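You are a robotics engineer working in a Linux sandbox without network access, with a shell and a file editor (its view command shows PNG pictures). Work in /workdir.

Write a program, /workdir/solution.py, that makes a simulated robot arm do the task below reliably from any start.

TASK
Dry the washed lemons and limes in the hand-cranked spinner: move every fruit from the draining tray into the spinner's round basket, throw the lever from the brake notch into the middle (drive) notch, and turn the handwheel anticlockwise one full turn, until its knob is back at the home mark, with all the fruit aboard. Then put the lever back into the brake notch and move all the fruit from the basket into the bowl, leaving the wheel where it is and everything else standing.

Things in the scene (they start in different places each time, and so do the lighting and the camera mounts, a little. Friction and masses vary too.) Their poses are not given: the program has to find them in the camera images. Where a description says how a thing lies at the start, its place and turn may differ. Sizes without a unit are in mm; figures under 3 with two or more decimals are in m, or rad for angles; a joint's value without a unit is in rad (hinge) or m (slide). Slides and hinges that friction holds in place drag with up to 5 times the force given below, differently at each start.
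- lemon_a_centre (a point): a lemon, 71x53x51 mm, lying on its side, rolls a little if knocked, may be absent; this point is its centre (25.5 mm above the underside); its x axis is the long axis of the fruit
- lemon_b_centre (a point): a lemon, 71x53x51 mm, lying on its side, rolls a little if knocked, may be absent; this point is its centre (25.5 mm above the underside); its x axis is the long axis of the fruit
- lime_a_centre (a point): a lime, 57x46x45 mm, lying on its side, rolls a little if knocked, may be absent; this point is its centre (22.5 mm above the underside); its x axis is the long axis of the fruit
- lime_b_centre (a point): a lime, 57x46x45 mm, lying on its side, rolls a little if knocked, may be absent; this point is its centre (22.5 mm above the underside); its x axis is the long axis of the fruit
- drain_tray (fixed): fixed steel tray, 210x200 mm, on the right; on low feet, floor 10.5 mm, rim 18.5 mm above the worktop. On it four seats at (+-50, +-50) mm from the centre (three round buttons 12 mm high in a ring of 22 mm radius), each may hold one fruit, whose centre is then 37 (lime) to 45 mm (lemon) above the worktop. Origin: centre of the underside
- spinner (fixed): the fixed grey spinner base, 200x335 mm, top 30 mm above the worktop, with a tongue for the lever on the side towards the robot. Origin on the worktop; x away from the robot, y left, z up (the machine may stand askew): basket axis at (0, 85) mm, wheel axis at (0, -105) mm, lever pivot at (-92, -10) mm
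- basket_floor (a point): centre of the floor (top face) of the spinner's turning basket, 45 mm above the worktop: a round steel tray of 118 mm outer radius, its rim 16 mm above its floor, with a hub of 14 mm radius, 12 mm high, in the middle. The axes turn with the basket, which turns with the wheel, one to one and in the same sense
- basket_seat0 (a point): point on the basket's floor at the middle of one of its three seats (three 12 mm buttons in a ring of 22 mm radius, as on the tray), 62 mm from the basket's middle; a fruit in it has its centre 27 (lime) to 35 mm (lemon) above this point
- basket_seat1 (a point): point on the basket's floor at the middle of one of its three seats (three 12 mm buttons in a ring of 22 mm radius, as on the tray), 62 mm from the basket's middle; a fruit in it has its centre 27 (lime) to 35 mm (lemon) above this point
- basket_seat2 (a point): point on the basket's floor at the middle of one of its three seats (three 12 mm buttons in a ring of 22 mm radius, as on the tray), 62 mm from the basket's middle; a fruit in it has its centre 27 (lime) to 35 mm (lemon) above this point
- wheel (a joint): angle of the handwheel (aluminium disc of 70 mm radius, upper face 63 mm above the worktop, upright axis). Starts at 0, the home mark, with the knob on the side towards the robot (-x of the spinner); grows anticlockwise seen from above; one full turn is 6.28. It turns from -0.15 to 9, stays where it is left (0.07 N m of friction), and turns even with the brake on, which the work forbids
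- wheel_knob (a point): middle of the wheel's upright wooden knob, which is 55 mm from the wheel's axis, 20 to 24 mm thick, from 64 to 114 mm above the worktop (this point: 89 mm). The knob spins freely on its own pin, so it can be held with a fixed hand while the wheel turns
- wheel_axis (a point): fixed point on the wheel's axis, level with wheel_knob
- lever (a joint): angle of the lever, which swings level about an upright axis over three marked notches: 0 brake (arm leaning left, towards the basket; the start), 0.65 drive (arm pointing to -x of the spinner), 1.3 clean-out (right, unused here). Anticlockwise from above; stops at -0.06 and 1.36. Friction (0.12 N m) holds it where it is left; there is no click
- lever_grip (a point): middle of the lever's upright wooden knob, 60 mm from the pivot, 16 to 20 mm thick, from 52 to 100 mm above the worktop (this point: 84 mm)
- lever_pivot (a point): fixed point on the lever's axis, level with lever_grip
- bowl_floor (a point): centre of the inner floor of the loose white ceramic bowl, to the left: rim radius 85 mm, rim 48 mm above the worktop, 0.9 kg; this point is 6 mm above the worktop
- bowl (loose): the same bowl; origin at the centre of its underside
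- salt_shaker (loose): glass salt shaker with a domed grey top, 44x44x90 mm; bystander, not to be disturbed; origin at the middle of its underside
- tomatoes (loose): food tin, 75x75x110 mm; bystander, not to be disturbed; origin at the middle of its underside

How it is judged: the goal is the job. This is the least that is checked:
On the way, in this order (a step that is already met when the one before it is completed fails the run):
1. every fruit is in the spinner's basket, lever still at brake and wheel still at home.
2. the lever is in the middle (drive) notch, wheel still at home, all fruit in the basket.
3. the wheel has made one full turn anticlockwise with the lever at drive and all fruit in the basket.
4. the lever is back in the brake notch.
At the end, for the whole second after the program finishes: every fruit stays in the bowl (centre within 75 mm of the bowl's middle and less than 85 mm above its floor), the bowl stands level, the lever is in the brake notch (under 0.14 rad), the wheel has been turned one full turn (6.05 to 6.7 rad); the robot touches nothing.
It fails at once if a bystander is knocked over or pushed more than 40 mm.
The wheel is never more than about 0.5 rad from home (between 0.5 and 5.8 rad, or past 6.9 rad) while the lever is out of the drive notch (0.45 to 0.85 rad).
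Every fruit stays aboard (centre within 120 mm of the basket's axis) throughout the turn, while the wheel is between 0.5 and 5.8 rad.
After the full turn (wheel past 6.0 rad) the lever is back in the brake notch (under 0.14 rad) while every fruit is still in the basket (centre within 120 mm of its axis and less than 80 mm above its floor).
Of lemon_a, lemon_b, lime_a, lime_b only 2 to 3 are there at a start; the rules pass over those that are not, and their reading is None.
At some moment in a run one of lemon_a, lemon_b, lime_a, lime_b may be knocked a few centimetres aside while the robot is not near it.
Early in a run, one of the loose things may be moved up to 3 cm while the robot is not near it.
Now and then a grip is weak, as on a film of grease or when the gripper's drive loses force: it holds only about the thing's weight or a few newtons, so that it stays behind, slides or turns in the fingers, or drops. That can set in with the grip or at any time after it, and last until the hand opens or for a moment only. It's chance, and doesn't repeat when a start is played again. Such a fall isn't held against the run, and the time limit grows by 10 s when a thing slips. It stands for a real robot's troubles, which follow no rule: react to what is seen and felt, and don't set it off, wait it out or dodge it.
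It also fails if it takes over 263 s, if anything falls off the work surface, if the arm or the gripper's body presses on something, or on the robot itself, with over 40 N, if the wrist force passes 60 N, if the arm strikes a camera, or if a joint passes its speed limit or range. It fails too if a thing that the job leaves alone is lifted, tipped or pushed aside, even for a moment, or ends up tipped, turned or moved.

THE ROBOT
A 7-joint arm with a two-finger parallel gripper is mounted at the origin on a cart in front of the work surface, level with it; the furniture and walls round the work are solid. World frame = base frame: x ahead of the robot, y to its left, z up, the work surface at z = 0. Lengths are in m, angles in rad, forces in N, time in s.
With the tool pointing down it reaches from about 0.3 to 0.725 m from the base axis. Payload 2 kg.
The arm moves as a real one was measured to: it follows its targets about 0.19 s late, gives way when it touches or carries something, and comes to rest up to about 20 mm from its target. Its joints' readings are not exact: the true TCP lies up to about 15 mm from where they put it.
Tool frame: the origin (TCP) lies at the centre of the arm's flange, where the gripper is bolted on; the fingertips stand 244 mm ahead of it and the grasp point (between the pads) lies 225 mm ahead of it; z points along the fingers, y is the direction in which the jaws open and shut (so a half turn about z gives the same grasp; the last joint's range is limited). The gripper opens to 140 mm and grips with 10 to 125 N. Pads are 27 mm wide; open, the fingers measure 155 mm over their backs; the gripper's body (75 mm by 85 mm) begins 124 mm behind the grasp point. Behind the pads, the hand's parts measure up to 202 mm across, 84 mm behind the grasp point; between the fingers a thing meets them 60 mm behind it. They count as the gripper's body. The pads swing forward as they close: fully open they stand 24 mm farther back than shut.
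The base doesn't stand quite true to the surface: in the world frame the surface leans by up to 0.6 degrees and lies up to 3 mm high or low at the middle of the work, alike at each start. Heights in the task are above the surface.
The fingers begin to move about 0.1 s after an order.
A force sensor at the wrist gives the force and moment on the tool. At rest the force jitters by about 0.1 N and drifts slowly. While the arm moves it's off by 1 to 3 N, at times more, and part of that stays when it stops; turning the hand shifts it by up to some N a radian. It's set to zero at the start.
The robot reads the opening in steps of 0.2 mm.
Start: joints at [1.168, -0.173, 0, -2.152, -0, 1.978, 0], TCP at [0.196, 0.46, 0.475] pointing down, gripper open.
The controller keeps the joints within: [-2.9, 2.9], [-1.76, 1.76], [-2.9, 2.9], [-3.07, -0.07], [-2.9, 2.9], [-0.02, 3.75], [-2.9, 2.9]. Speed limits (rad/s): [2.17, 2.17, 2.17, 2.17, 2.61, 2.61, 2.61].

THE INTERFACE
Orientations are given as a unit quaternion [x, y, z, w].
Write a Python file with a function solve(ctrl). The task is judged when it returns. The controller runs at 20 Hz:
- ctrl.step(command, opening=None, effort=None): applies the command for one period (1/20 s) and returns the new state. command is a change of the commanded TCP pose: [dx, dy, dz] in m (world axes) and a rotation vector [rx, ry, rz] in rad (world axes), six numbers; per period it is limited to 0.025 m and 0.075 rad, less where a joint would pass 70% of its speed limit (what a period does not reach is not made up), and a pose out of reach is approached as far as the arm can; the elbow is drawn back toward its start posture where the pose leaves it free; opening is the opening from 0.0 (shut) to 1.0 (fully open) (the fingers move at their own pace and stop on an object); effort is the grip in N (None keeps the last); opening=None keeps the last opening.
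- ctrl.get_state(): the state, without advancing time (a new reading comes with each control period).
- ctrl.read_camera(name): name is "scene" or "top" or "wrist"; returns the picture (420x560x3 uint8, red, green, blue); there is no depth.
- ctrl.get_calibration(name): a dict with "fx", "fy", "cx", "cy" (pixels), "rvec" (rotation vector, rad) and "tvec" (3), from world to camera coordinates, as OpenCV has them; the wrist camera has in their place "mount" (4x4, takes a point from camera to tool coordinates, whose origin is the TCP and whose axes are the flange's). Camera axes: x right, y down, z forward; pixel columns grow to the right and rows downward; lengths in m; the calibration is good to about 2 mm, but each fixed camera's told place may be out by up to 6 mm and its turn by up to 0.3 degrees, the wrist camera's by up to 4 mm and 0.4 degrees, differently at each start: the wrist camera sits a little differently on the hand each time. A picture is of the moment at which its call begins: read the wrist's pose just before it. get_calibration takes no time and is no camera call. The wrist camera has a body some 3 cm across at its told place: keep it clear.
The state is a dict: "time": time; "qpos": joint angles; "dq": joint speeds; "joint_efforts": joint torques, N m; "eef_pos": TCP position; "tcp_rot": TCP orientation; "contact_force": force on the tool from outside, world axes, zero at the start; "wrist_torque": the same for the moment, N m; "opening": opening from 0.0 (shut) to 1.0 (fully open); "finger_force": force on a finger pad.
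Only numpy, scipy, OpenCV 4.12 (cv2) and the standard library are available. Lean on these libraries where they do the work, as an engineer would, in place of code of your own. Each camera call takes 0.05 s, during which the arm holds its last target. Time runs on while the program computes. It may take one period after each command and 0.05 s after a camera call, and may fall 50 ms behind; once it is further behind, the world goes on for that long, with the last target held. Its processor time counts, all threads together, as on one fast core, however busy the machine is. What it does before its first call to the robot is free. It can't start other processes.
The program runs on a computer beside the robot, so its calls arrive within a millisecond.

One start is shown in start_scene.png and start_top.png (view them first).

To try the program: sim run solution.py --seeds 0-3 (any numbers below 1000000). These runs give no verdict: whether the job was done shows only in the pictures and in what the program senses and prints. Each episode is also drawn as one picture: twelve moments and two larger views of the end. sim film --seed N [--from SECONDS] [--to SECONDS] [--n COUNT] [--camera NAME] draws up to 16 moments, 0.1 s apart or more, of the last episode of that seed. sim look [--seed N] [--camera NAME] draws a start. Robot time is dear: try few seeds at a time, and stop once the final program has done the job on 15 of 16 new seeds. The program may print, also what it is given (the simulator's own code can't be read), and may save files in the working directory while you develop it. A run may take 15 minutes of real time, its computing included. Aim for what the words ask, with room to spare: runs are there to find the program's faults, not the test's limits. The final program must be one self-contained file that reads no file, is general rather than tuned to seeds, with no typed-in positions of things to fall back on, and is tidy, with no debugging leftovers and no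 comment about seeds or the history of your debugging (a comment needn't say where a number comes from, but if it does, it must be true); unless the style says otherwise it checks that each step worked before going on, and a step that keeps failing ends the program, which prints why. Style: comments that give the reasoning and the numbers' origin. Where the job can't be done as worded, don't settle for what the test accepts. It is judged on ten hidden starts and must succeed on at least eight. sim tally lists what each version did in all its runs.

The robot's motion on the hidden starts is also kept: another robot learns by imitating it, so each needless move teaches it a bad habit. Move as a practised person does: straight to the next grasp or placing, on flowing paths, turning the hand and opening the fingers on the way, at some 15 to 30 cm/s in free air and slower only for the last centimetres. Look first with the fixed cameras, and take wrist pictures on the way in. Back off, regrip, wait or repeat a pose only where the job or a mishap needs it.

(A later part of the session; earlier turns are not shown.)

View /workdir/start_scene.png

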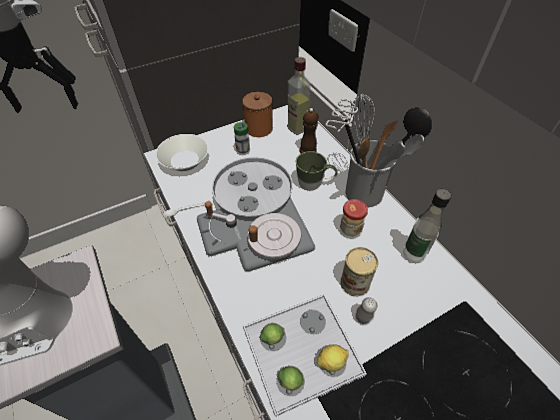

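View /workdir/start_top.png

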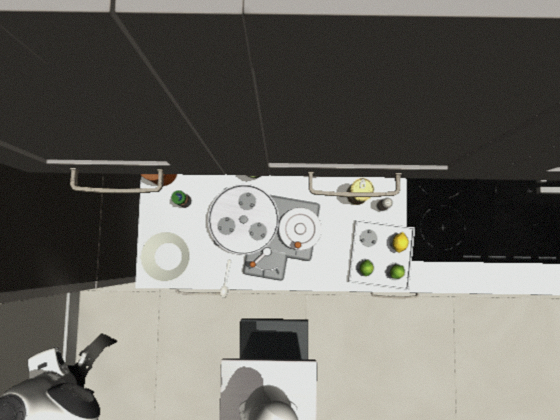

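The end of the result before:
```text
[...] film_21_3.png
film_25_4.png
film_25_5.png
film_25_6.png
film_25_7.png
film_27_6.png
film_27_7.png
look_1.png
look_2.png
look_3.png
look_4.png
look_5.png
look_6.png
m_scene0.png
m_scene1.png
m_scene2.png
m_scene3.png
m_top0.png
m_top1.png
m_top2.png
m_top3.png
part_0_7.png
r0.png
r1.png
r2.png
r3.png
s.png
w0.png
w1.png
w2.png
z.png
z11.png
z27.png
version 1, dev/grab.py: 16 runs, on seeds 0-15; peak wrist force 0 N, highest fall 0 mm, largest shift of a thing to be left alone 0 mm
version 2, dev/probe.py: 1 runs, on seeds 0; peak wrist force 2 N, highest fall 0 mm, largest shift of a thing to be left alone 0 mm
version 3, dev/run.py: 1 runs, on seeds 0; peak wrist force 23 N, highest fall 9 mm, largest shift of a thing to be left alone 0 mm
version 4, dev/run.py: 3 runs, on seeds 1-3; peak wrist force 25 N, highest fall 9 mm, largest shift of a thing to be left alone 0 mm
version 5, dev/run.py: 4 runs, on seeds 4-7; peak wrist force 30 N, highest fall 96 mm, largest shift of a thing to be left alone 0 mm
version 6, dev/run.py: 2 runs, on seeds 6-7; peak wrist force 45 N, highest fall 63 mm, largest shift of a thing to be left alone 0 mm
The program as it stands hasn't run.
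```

```bash
cd /workdir && sed -n 1296,1320p solution.py; cat data/ev_1.txt; cat dev/pl.py dev/ld.py; nproc
```

View /workdir/start_scene.png

View /workdir/start_top.png

```text
        self.set_knob(LEVER, DRIVE, basket)
        self.set_knob(WHEEL, FULL_TURN, basket)
        self.set_knob(LEVER, BRAKE, basket)
        for _ in range(TRIES):
            self.gather(self.bowl)
            self.keep_wheel(FULL_TURN, self.bowl)
            self.back_off(self.bowl)
            self.look(self.bowl)
            if not self.strays(self.bowl):
                return
        raise Failure("the fruit does not stay in the bowl")


def solve(ctrl):
    try:
        Job(ctrl).run()
        print("done: the fruit is spun and lies in the bowl")
    except Failure as reason:
        print(f"stopped: {reason}")
4.79 travel -1.9 pose [ 551.4 -327.2   28.8 -618.8] err [ 0.6  1.3 -1.9 -4.4] F [-0.9 -1.4  0. ]
5.09 pick lemon True [ 550.7 -328.5   43.7 2528.1  976.8] [-1.  16.8 49. ] F [-2.  -1.   1.2]
7.99 travel -0.5 pose [ 559.4   10.2   62.4 -101.2] err [-1.9 -1.5 -0.5  5.8] F [-0.4 -1.3 -0.8]
8.24 placed; wheel 0.000
11.59 travel -0.9 pose [  560.4  -424.1    34.6 -1563.9] err [ 0.5  1.  -0.9  5.3] F [-1.5 -1.6 -0.1]
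11.89 pick lemon True [ 559.9 -425.1   48.5 1585.6  987.8] [ 1.4 13.9 49.7] F [-2.4 -1.   1.4]
15.49 travel -0.5 pose [ 567.5  117.5   64.5 -107.7] err [-2.5 -0.7 -1.  -0.1] F [-1.5 -1.   1.7]
15.74 placed; wheel 0.000
19.49 travel 0.2 pose [ 458.7 -432.8   31.9 -919.9] err [-0.5  1.1  0.2 -8.4] F [-1.  -1.6 -0.8]
19.79 pick lime True [ 459.2 -433.9   41.7 2257.5  993.3] [ 0.1 10.  42.4] F [-3.3  0.7  4.1]
23.34 travel 0.7 pose [ 659.    53.8   63.9 -101.2] err [ 0.6 -0.6  0.7  7.2] F [-0.9 -0.9  1.2]
23.59 placed; wheel 0.002
26.19 travel -2.6 pose [ 445.6   16.4   70.1 -777.4] err [-6.7 -1.8 -2.6  2.3] F [-1.1 -1.3 -0. ]
27.89 swing lever True 0.633 gap 16.9 F [-0.3 -3.  -2.2] trim [-3.1  5.   5.4]
28.19 set lever 0.643
29.89 travel None pose [ 518.5 -120.7  103.8 -115.5] err [-2.8  1.5  7.3 -5.8] F [-0.1 -1.2 -1.1]
30.19 travel None pose [ 519.6 -123.6   96.4 -115.8] err [-1.7 -1.5  2.4 -6. ] F [-0.4 -1.   0.4]
30.19 pick lemon False [  443.5    84.8    73.6 -1733.3   979.1] None F [-0.4 -1.   0.4]
30.24 searched [  461.7    91.3    34.9 -1810.4   977.2]
33.19 travel None pose [466.3  96.3  56.2 544.9] err [ 0.8 -3.4 26.7 17.5] F [-0.  -0.4  4.7]
33.19 pick lemon False [  465.6    99.7    25.7 -2552.2   963.8] None F [-0.  -0.4  4.7]
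34.14 travel 42.0 pose [481.1 101.4  54.8 216.6] err [ 15.    1.3  -1.  103. ] F [-9.  -1.1 44.6]
34.14 !! a finger landed on something beside a lemon
35.69 travel -5.9 pose [463.3  99.9 139.1 121.1] err [-2.8 -0.2 -5.9  7.4] F [-0.1 -1.2  0.3]
35.69 pick lemon False [  466.8   100.5    25.7 -2555.1   964. ] None F [-0.1 -1.2  0.3]
37.69 travel -4.0 pose [463.5 100.    9.   54.9] err [-3.  -0.4 -4.   4.4] F [-0.1 -0.7  0.2]
37.94 pick lemon True [  466.5   100.5    26.  -2573.1   957.2] [ 2.3 16.5 55.4] F [-3.4 -2.   3.3]
40.34 travel 0.1 pose [ 574.9  119.1   63.3 -108.1] err [ 0.6  0.2 -0.9  1.6] F [-0.5 -1.4  1.5]
40.59 placed; wheel -0.076
42.89 travel -1.7 pose [ 520.3 -116.9   86.5 -115.4] err [-1.8  1.  -1.7 -5.8] F [-0.3 -1.5 -1. ]
47.84 swing wheel True 6.263 gap 20.5 F [ 0.9 -0.1 -2.1] trim [-0.7 -0.6  4.9]
48.14 set wheel 6.265
50.14 travel -1.0 pose [ 433.   -16.1   72.1 -121.4] err [-2.6  0.8 -1.  -4.5] F [-0.1 -1.5 -0.4]
51.99 swing lever True 0.020 gap 16.9 F [-2.4 -3.   0.1] trim [4.6 6.4 4.6]
52.29 set lever 0.030
54.44 travel -1.0 pose [ 555.3   12.    67.5 -108.1] err [-0.6  0.5 -1.  -6.1] F [-0.2 -0.7 -1. ]
54.74 pick lemon True [555.9  11.5  81.5 -94.6 959.3] [-0.4 14.6 48.6] F [-0.7 -0.9  0.8]
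57.79 travel 0.2 pose [ 634.7  326.2   27.1 -104.5] err [ 0.8 -1.9 -1.   5. ] F [-1.9 -1.2  1.5]
58.04 placed; wheel 6.263
59.64 travel None pose [584.4 132.2 145.  386.8] err [  6.6  13.3   4.6 -24.4] F [-0.2 -2.3  0.9]
59.64 pick lemon False [577.3 116.3  78.5 374.9 971.3] None F [-0.2 -2.3  0.9]
61.09 travel -1.4 pose [574.2 116.   63.9 436.8] err [-2.5  0.1 -1.4 -6.4] F [-0.1 -1.4  0.3]
61.39 pick lemon True [576.7 116.   78.3 460.  976. ] [ 1.2 13.7 51.8] F [-0.9 -0.3  1.8]
63.94 travel -1.1 pose [ 585.7  355.8   54.1 -103.1] err [-0.6 -0.3 -1.1  7.1] F [-0.5 -0.8 -1.8]
64.19 placed; wheel 6.255
66.89 travel 0.3 pose [ 655.5   53.9   63.8 -318.2] err [-1.4  0.4  0.3 -4.6] F [-0.6 -1.2 -0.2]
67.19 pick lime True [ 656.9   53.5   73.6 -142.8  995.2] [ 0.7  9.6 41.7] F [-2.2 -1.5  3.8]
69.99 travel 1.9 pose [ 631.4  327.1   80.3 -191.8] err [ -1.9  -1.2   1.9 -81.3] F [-0.4 -1.2 -0.5]
70.24 placed; wheel 6.263
71.74 travel 3.1 pose [ 635.   329.4  148.1 -114.2] err [ 1.6  1.1  3.1 -3.7] F [-0.5 -1.4  0.1]
71.79 !! done: the fruit is spun and lies in the bowl
from ld import *
L=load(int(sys.argv[1]),False);a,b=float(sys.argv[2]),float(sys.argv[3])
S=[s for s in L['steps'] if a<=s[0]['time']<=b];t=np.array([s[0]['time'] for s in S]);G=np.array([s[1][:3] for s in S]);P=[]
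for s in S: R,p,_=flange(s[0]['qpos']+s[5]);P.append(p+R@TIP)
P=np.array(P);FB=np.array([s[2][:3] for s in S]);F=np.array([s[0]['contact_force'] for s in S])
tt=np.arange(t[0],t[-1]+.01,.05);C=G[np.searchsorted(t,tt+.02)-1];y=C[0];Y=[]
for i in range(len(C)):y=y+.35*(C[max(i-2,0)]-y);Y.append(y)
Y=np.array(Y)[np.round((t-t[0])/.05).astype(int).clip(0,len(C)-1)]
im=np.full((5*260,1800,3),255,'u1');x=(t-a)/(b-a)*1800
def pl(r,y,c):cv2.polylines(im,[np.c_[x,r*260+130-np.clip(y,-129,129)].astype('i4')],False,c,1,cv2.LINE_AA)
for r in range(5):
    for d in(-50,0,50):cv2.line(im,(0,r*260+130+d),(1800,r*260+130+d),(215,215,215) if d else (150,150,150))
for s in range(int(a)+1,int(b)+1):u=int((s-a)/(b-a)*1800);cv2.line(im,(u,0),(u,1300),(230,230,230));cv2.putText(im,str(s),(u,12),0,.45,(0,0,0))
for j in range(3):pl(j,(P-Y)[:,j]*1e4,(0,0,255));pl(j,FB[:,j]*5e3,(0,160,0));pl(j,np.gradient(P[:,j],t)*400,(255,0,0));pl(3,F[:,j]*10,[(0,0,255),(0,160,0),(255,0,0)][j])
pl(4,P[:,2]*1000-120,(0,0,0));pl(4,np.array([s[0]['opening'] for s in S])*140-100,(0,0,255))
cv2.imwrite('pics/z.png',im)
import sys;sys.path.insert(0,'/workdir')
from solution import *
import pickle,time
np.set_printoptions(precision=1,suppress=True,linewidth=220)
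def load(k,pics=True):
    L=pickle.load(open(f'/workdir/data/run_{k}.pkl','rb'))
    if pics: L['pics']=[p for i in range(L['n']) for p in pickle.load(open(f'/workdir/data/pic_{k}_{i}.pkl','rb'))]
    return L
def wview(L,look,hide=True):
    n,st,im=L['pics'][look['pic']];v=WristView(im,L['cal']['wrist'],look['mount'],st,look['dq']);v.st=st
    return v
def overlay(L,look):
    v=wview(L,look);im=v.image[:,:,::-1].copy();B=Belief();sp=Spinner(B);sp.put(look['sp']);b=Bowl(B);b.put(look['bowl']);th=[sp,b]
    for i,(n,s,seen,lost) in enumerate(look['fruit']):
        if i!=look['hold']: f=Fruit(B,LEMON if n=='lemon' else LIME,s[:3],s[3]);f.put(s);f.col=(255,0,255) if seen else (255,255,0) if lost else (255,0,0);th.append(f)
    for t in th:
        for q in v.project(t.outline(t.state,v)[0]):
            if abs(q).max()<2000:cv2.circle(im,tuple(q.round().astype(int).tolist()),1,getattr(t,'col',(0,0,255)),-1)
    for K,a in((WHEEL,sp.state[6]),(LEVER,look['lever'])):
        for q in v.project(circle(sp.knob_point(K,a,K.top-K.radius),K.radius,12)[0]):
            if abs(q).max()<2000:cv2.circle(im,tuple(q.round().astype(int).tolist()),1,(0,255,0),-1)
    cv2.putText(im,'%.2f'%look['t'],(5,20),0,.7,(0,0,255),2)
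    return im
def sheet(ims,name='/workdir/pics/z.png',c=3):
    ims=list(ims)
    while len(ims)%c:ims.append(ims[0]*0)
    cv2.imwrite(name,np.vstack([np.hstack(ims[i:i+c]) for i in range(0,len(ims),c)]))
if __name__=='__main__':
    L=load(int(sys.argv[1]));ts=[float(x) for x in sys.argv[2:]]
    sheet([overlay(L,min(L['looks'],key=lambda l:abs(l['t']-t))) for t in ts],c=3 if len(ts)<=12 else 4)
4
```

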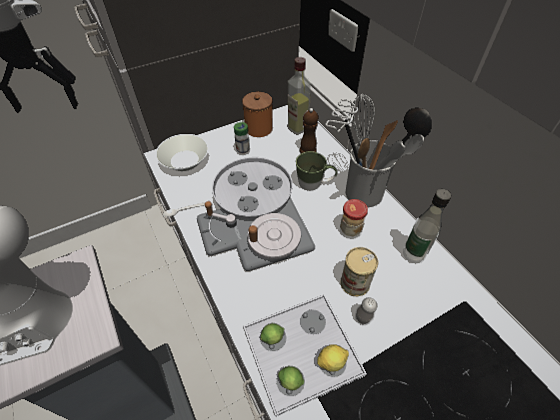

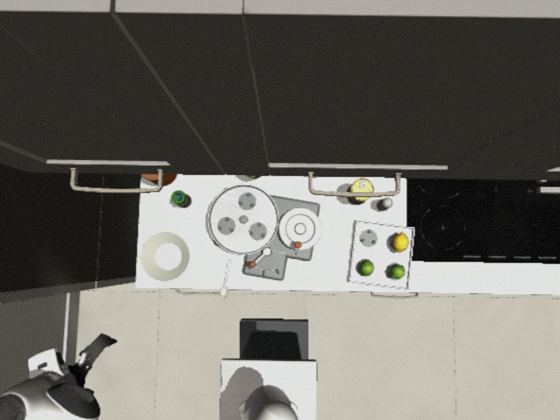

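```bash
cd /workdir && export OMP_NUM_THREADS=1 OPENBLAS_NUM_THREADS=1 && cat dev/grab.py | head -20; cat > dev/room.py <<'E'
from ld import *
ims=[]
for k in range(16):
    D=pickle.load(open(f'/workdir/data/start_{k}.pkl','rb'))
    if k==0: print(D.keys() if isinstance(D,dict) else type(D))
    break
E
PYTHONPATH=dev python3 dev/room.py; grep -n "def spots" -A22 dev/solution_v1.py | head -60
```

```text
import pickle, time, numpy as np, os
def solve(ctrl):
    d={'state':ctrl.get_state()}
    for n in ('scene','top','wrist'):
        d[n]=ctrl.read_camera(n); d['cal_'+n]=ctrl.get_calibration(n)
        print(n,d['cal_'+n])
    print(d['state'])
    k=len([f for f in os.listdir('/workdir/data') if f.startswith('start')])
    pickle.dump(d,open('/workdir/data/start_%d.pkl'%k,'wb'))
1006:    def spots(self, vessel, kind):
1007-        """Places for a fruit: (its centre at rest, yaw of the hand, cost in mm)."""
1008-        spinner = self.spinner
1009-        if vessel is spinner:
1010-            # The seats, nearest to the robot first; the floor between them if a
1011-            # knocked fruit is in the way.
1012-            places = [(spinner.seat(i) + (0, 0, kind.seated), cost) for i, cost in ((2, 0), (1, 1), (0, 2))]
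1013-            between = BASKET_AXIS + 0.078 * unit(spinner.angle(WHEEL) + np.pi * np.array([1, 3, 5]) / 3)
1014-            places += [(point + (0, 0, kind.radius), 20) for point in spinner.to_world(between)]
1015-        else:
1016-            # Three fruit of 53 mm touch on a ring of 31 mm.
1017-            ring = vessel.position + 0.031 * unit(np.arange(3) * 2 * np.pi / 3)
1018-            places = [(point + (0, 0, BOWL_FLOOR[1] + kind.radius), 0) for point in ring]
1019-        return [(centre, spinner.yaw + turn, cost + 6 * abs(turn))
1020-                for centre, cost in places for turn in (0.0, 0.5, -0.5, 1.0, -1.0)]
1021-
1022-    def place(self, vessel):
1023-        arm, hold, fruit = self.arm, self.hold, self.hold.fruit
1024-        chosen = None
1025-
1026-        def plan():
1027-            nonlocal chosen
1028-            spots = self.spots(vessel, fruit.kind)
Traceback (most recent call last):
  File "/workdir/dev/room.py", line 1, in <module>
    from ld import *
  File "/workdir/dev/ld.py", line 2, in <module>
    from solution import *
  File "/workdir/solution.py", line 18, in <module>
    import cv2
ModuleNotFoundError: No module named 'cv2'
```

```bash
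cd /workdir && echo $PYTHONPATH; export OMP_NUM_THREADS=1 OPENBLAS_NUM_THREADS=1 && cat > dev/room.py <<'E'
from ld import *
ims=[]
def fv(D,n):
    c=D['cal_'+n];R=cv2.Rodrigues(c['rvec'])[0].T
    return View(D[n],c,R,-R@c['tvec'])
for k in range(16):
    D=pickle.load(open(f'/workdir/data/start_{k}.pkl','rb'))
    top,scene=fv(D,'top'),fv(D,'scene');B=Belief();sp=find_spinner(B,top);b=find_bowl(B,top,scene,sp)
    print(k,b.state*1e3,sp.state[:2]*1e3,'%.2f'%sp.yaw)
    u=np.linspace(.2,-.2,400);X,Y=np.meshgrid(u+b.state[0],u+b.state[1],indexing='ij')
    P=np.stack([X,Y,0*X],-1)
    im=sample(scene.image,scene.project(P))[:,:,::-1].copy()
    for r in(85,115):cv2.circle(im,(200,200),r,(0,0,255))
    ims.append(im)
sheet(ims,c=4)
E
python3 dev/room.py
```

View /workdir/pics/z.png

```text
0 [560. 245.   0.] [637.3 -66.9] -0.19
1 [530. 335.   0.] [596.4   6.1] 0.18
2 [465. 305.   0.] [616.    2.2] -0.16
3 [515. 320.   0.] [587.6 -35.4] 0.04
4 [545. 340.   0.] [607.9   5.7] -0.17
5 [520. 310.   0.] [632.1  -4.5] 0.00
6 [585. 305.   0.] [577.3 -21.9] -0.05
7 [605. 335.   0.] [590.3 -23.7] -0.11
8 [610. 290.   0.] [590.3 -23.8] 0.18
9 [465. 310.   0.] [643.8  -8.7] 0.11
10 [495. 255.   0.] [632.5 -55.3] -0.14
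11 [460. 300.   0.] [613.5 -62.7] -0.19
12 [535. 330.   0.] [619.8 -60. ] -0.13
13 [540. 320.   0.] [596.4  -8. ] -0.10
14 [455. 320.   0.] [623.6 -29.8] 0.15
15 [510. 235.   0.] [604.1 -72.9] -0.18
```

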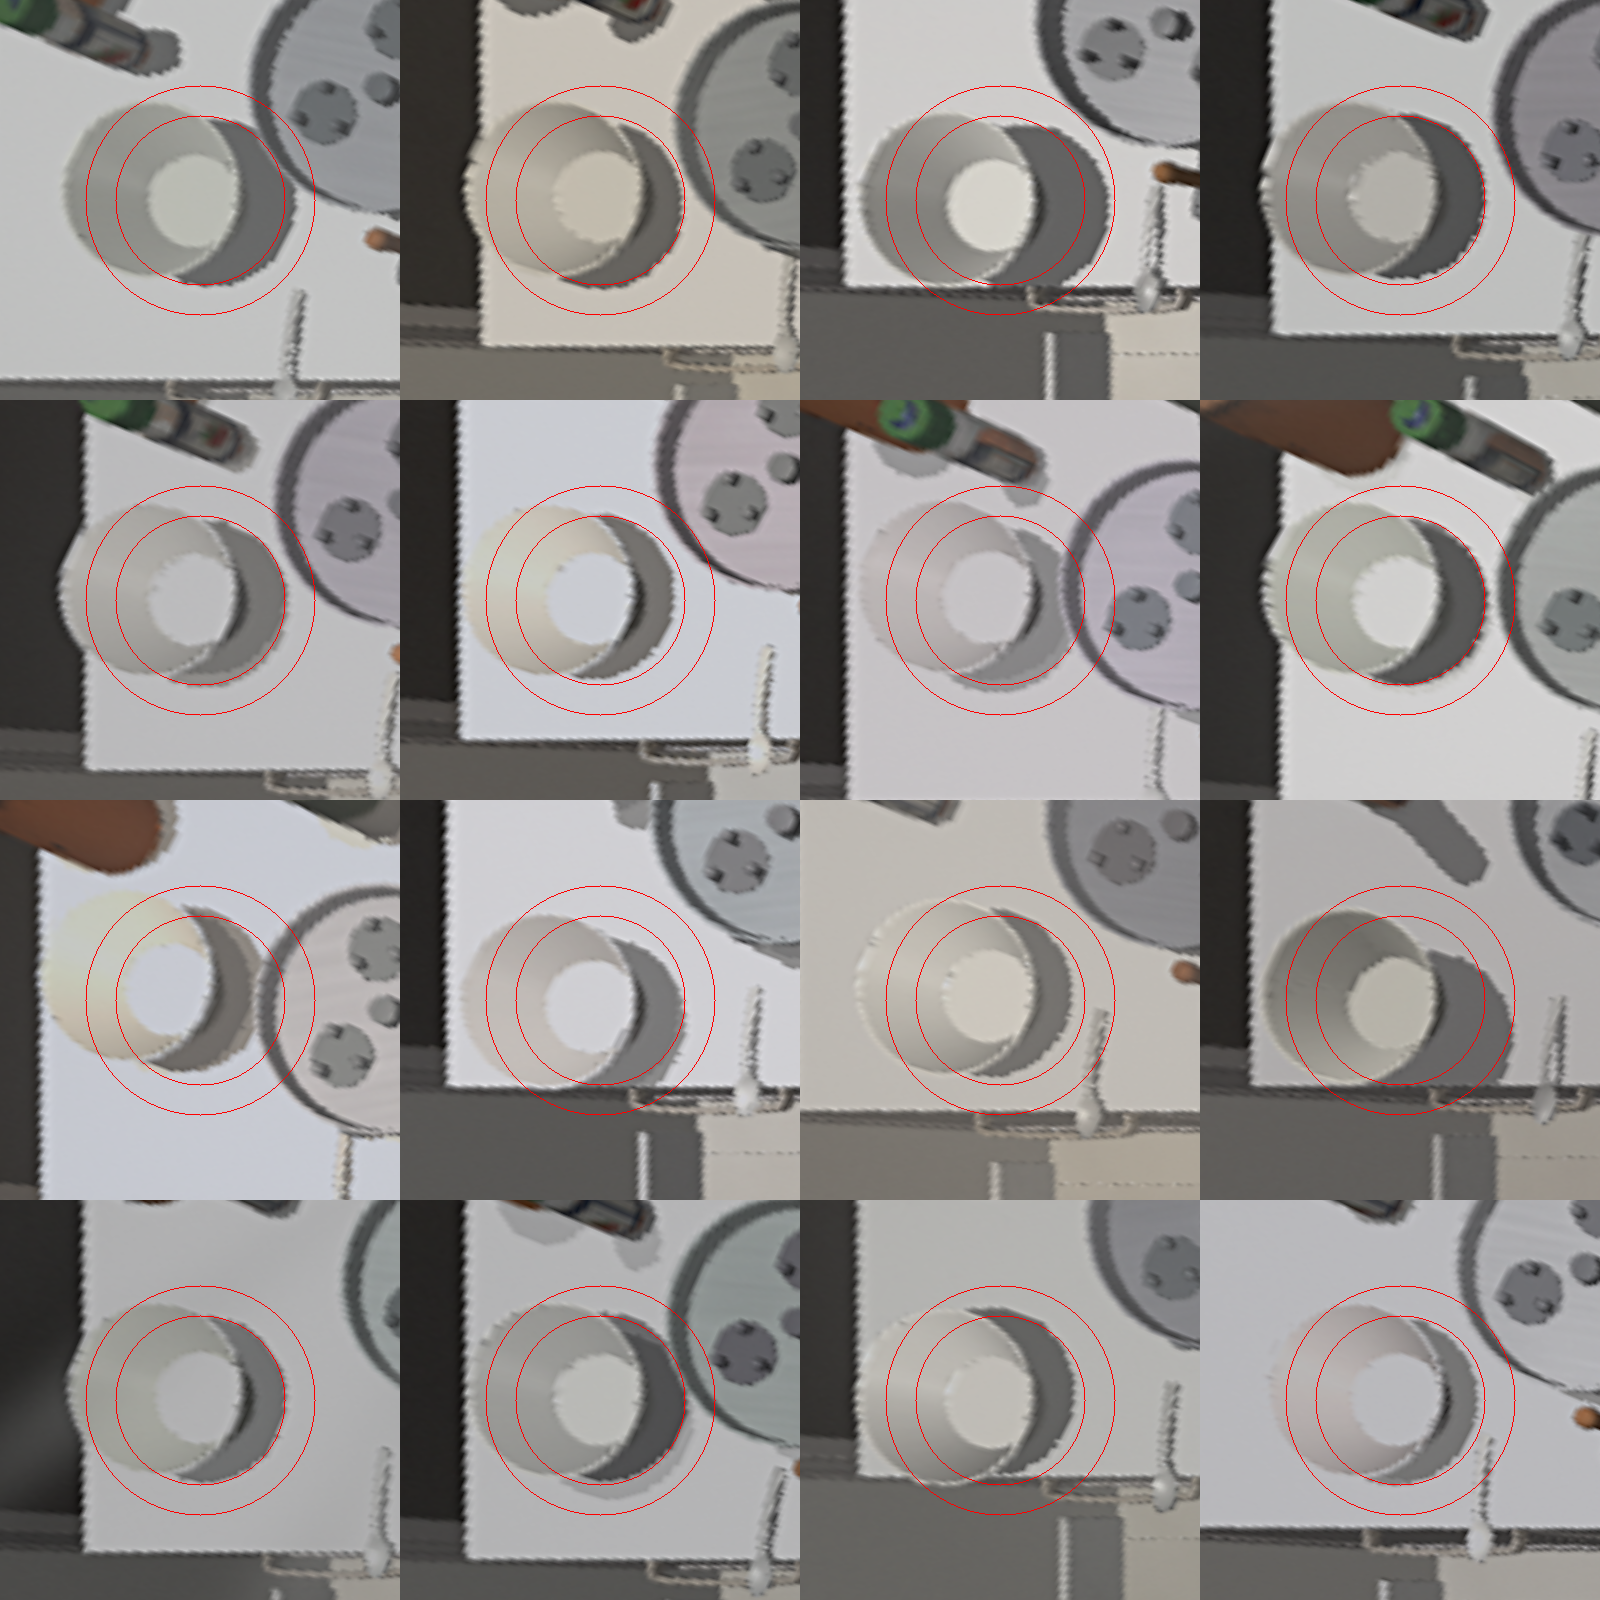

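```bash
cd /workdir && export OMP_NUM_THREADS=1 OPENBLAS_NUM_THREADS=1 && cat > dev/room2.py <<'E'
from ld import *
g=lambda im:(255*(im[:,:,::-1]/255.)**.45).astype('u1')
ims=[]
for k in (4,12):
    D=pickle.load(open(f'/workdir/data/start_{k}.pkl','rb'))
    ims+=[g(D[n]) for n in('wrist','top','scene')]
L=load(1)
for t in (57,63,69): ims.append(g(overlay(L,min(L['looks'],key=lambda l:abs(l['t']-t)))[:,:,::-1]))
sheet(ims,c=3)
E
python3 dev/room2.py
```

View /workdir/pics/z.png

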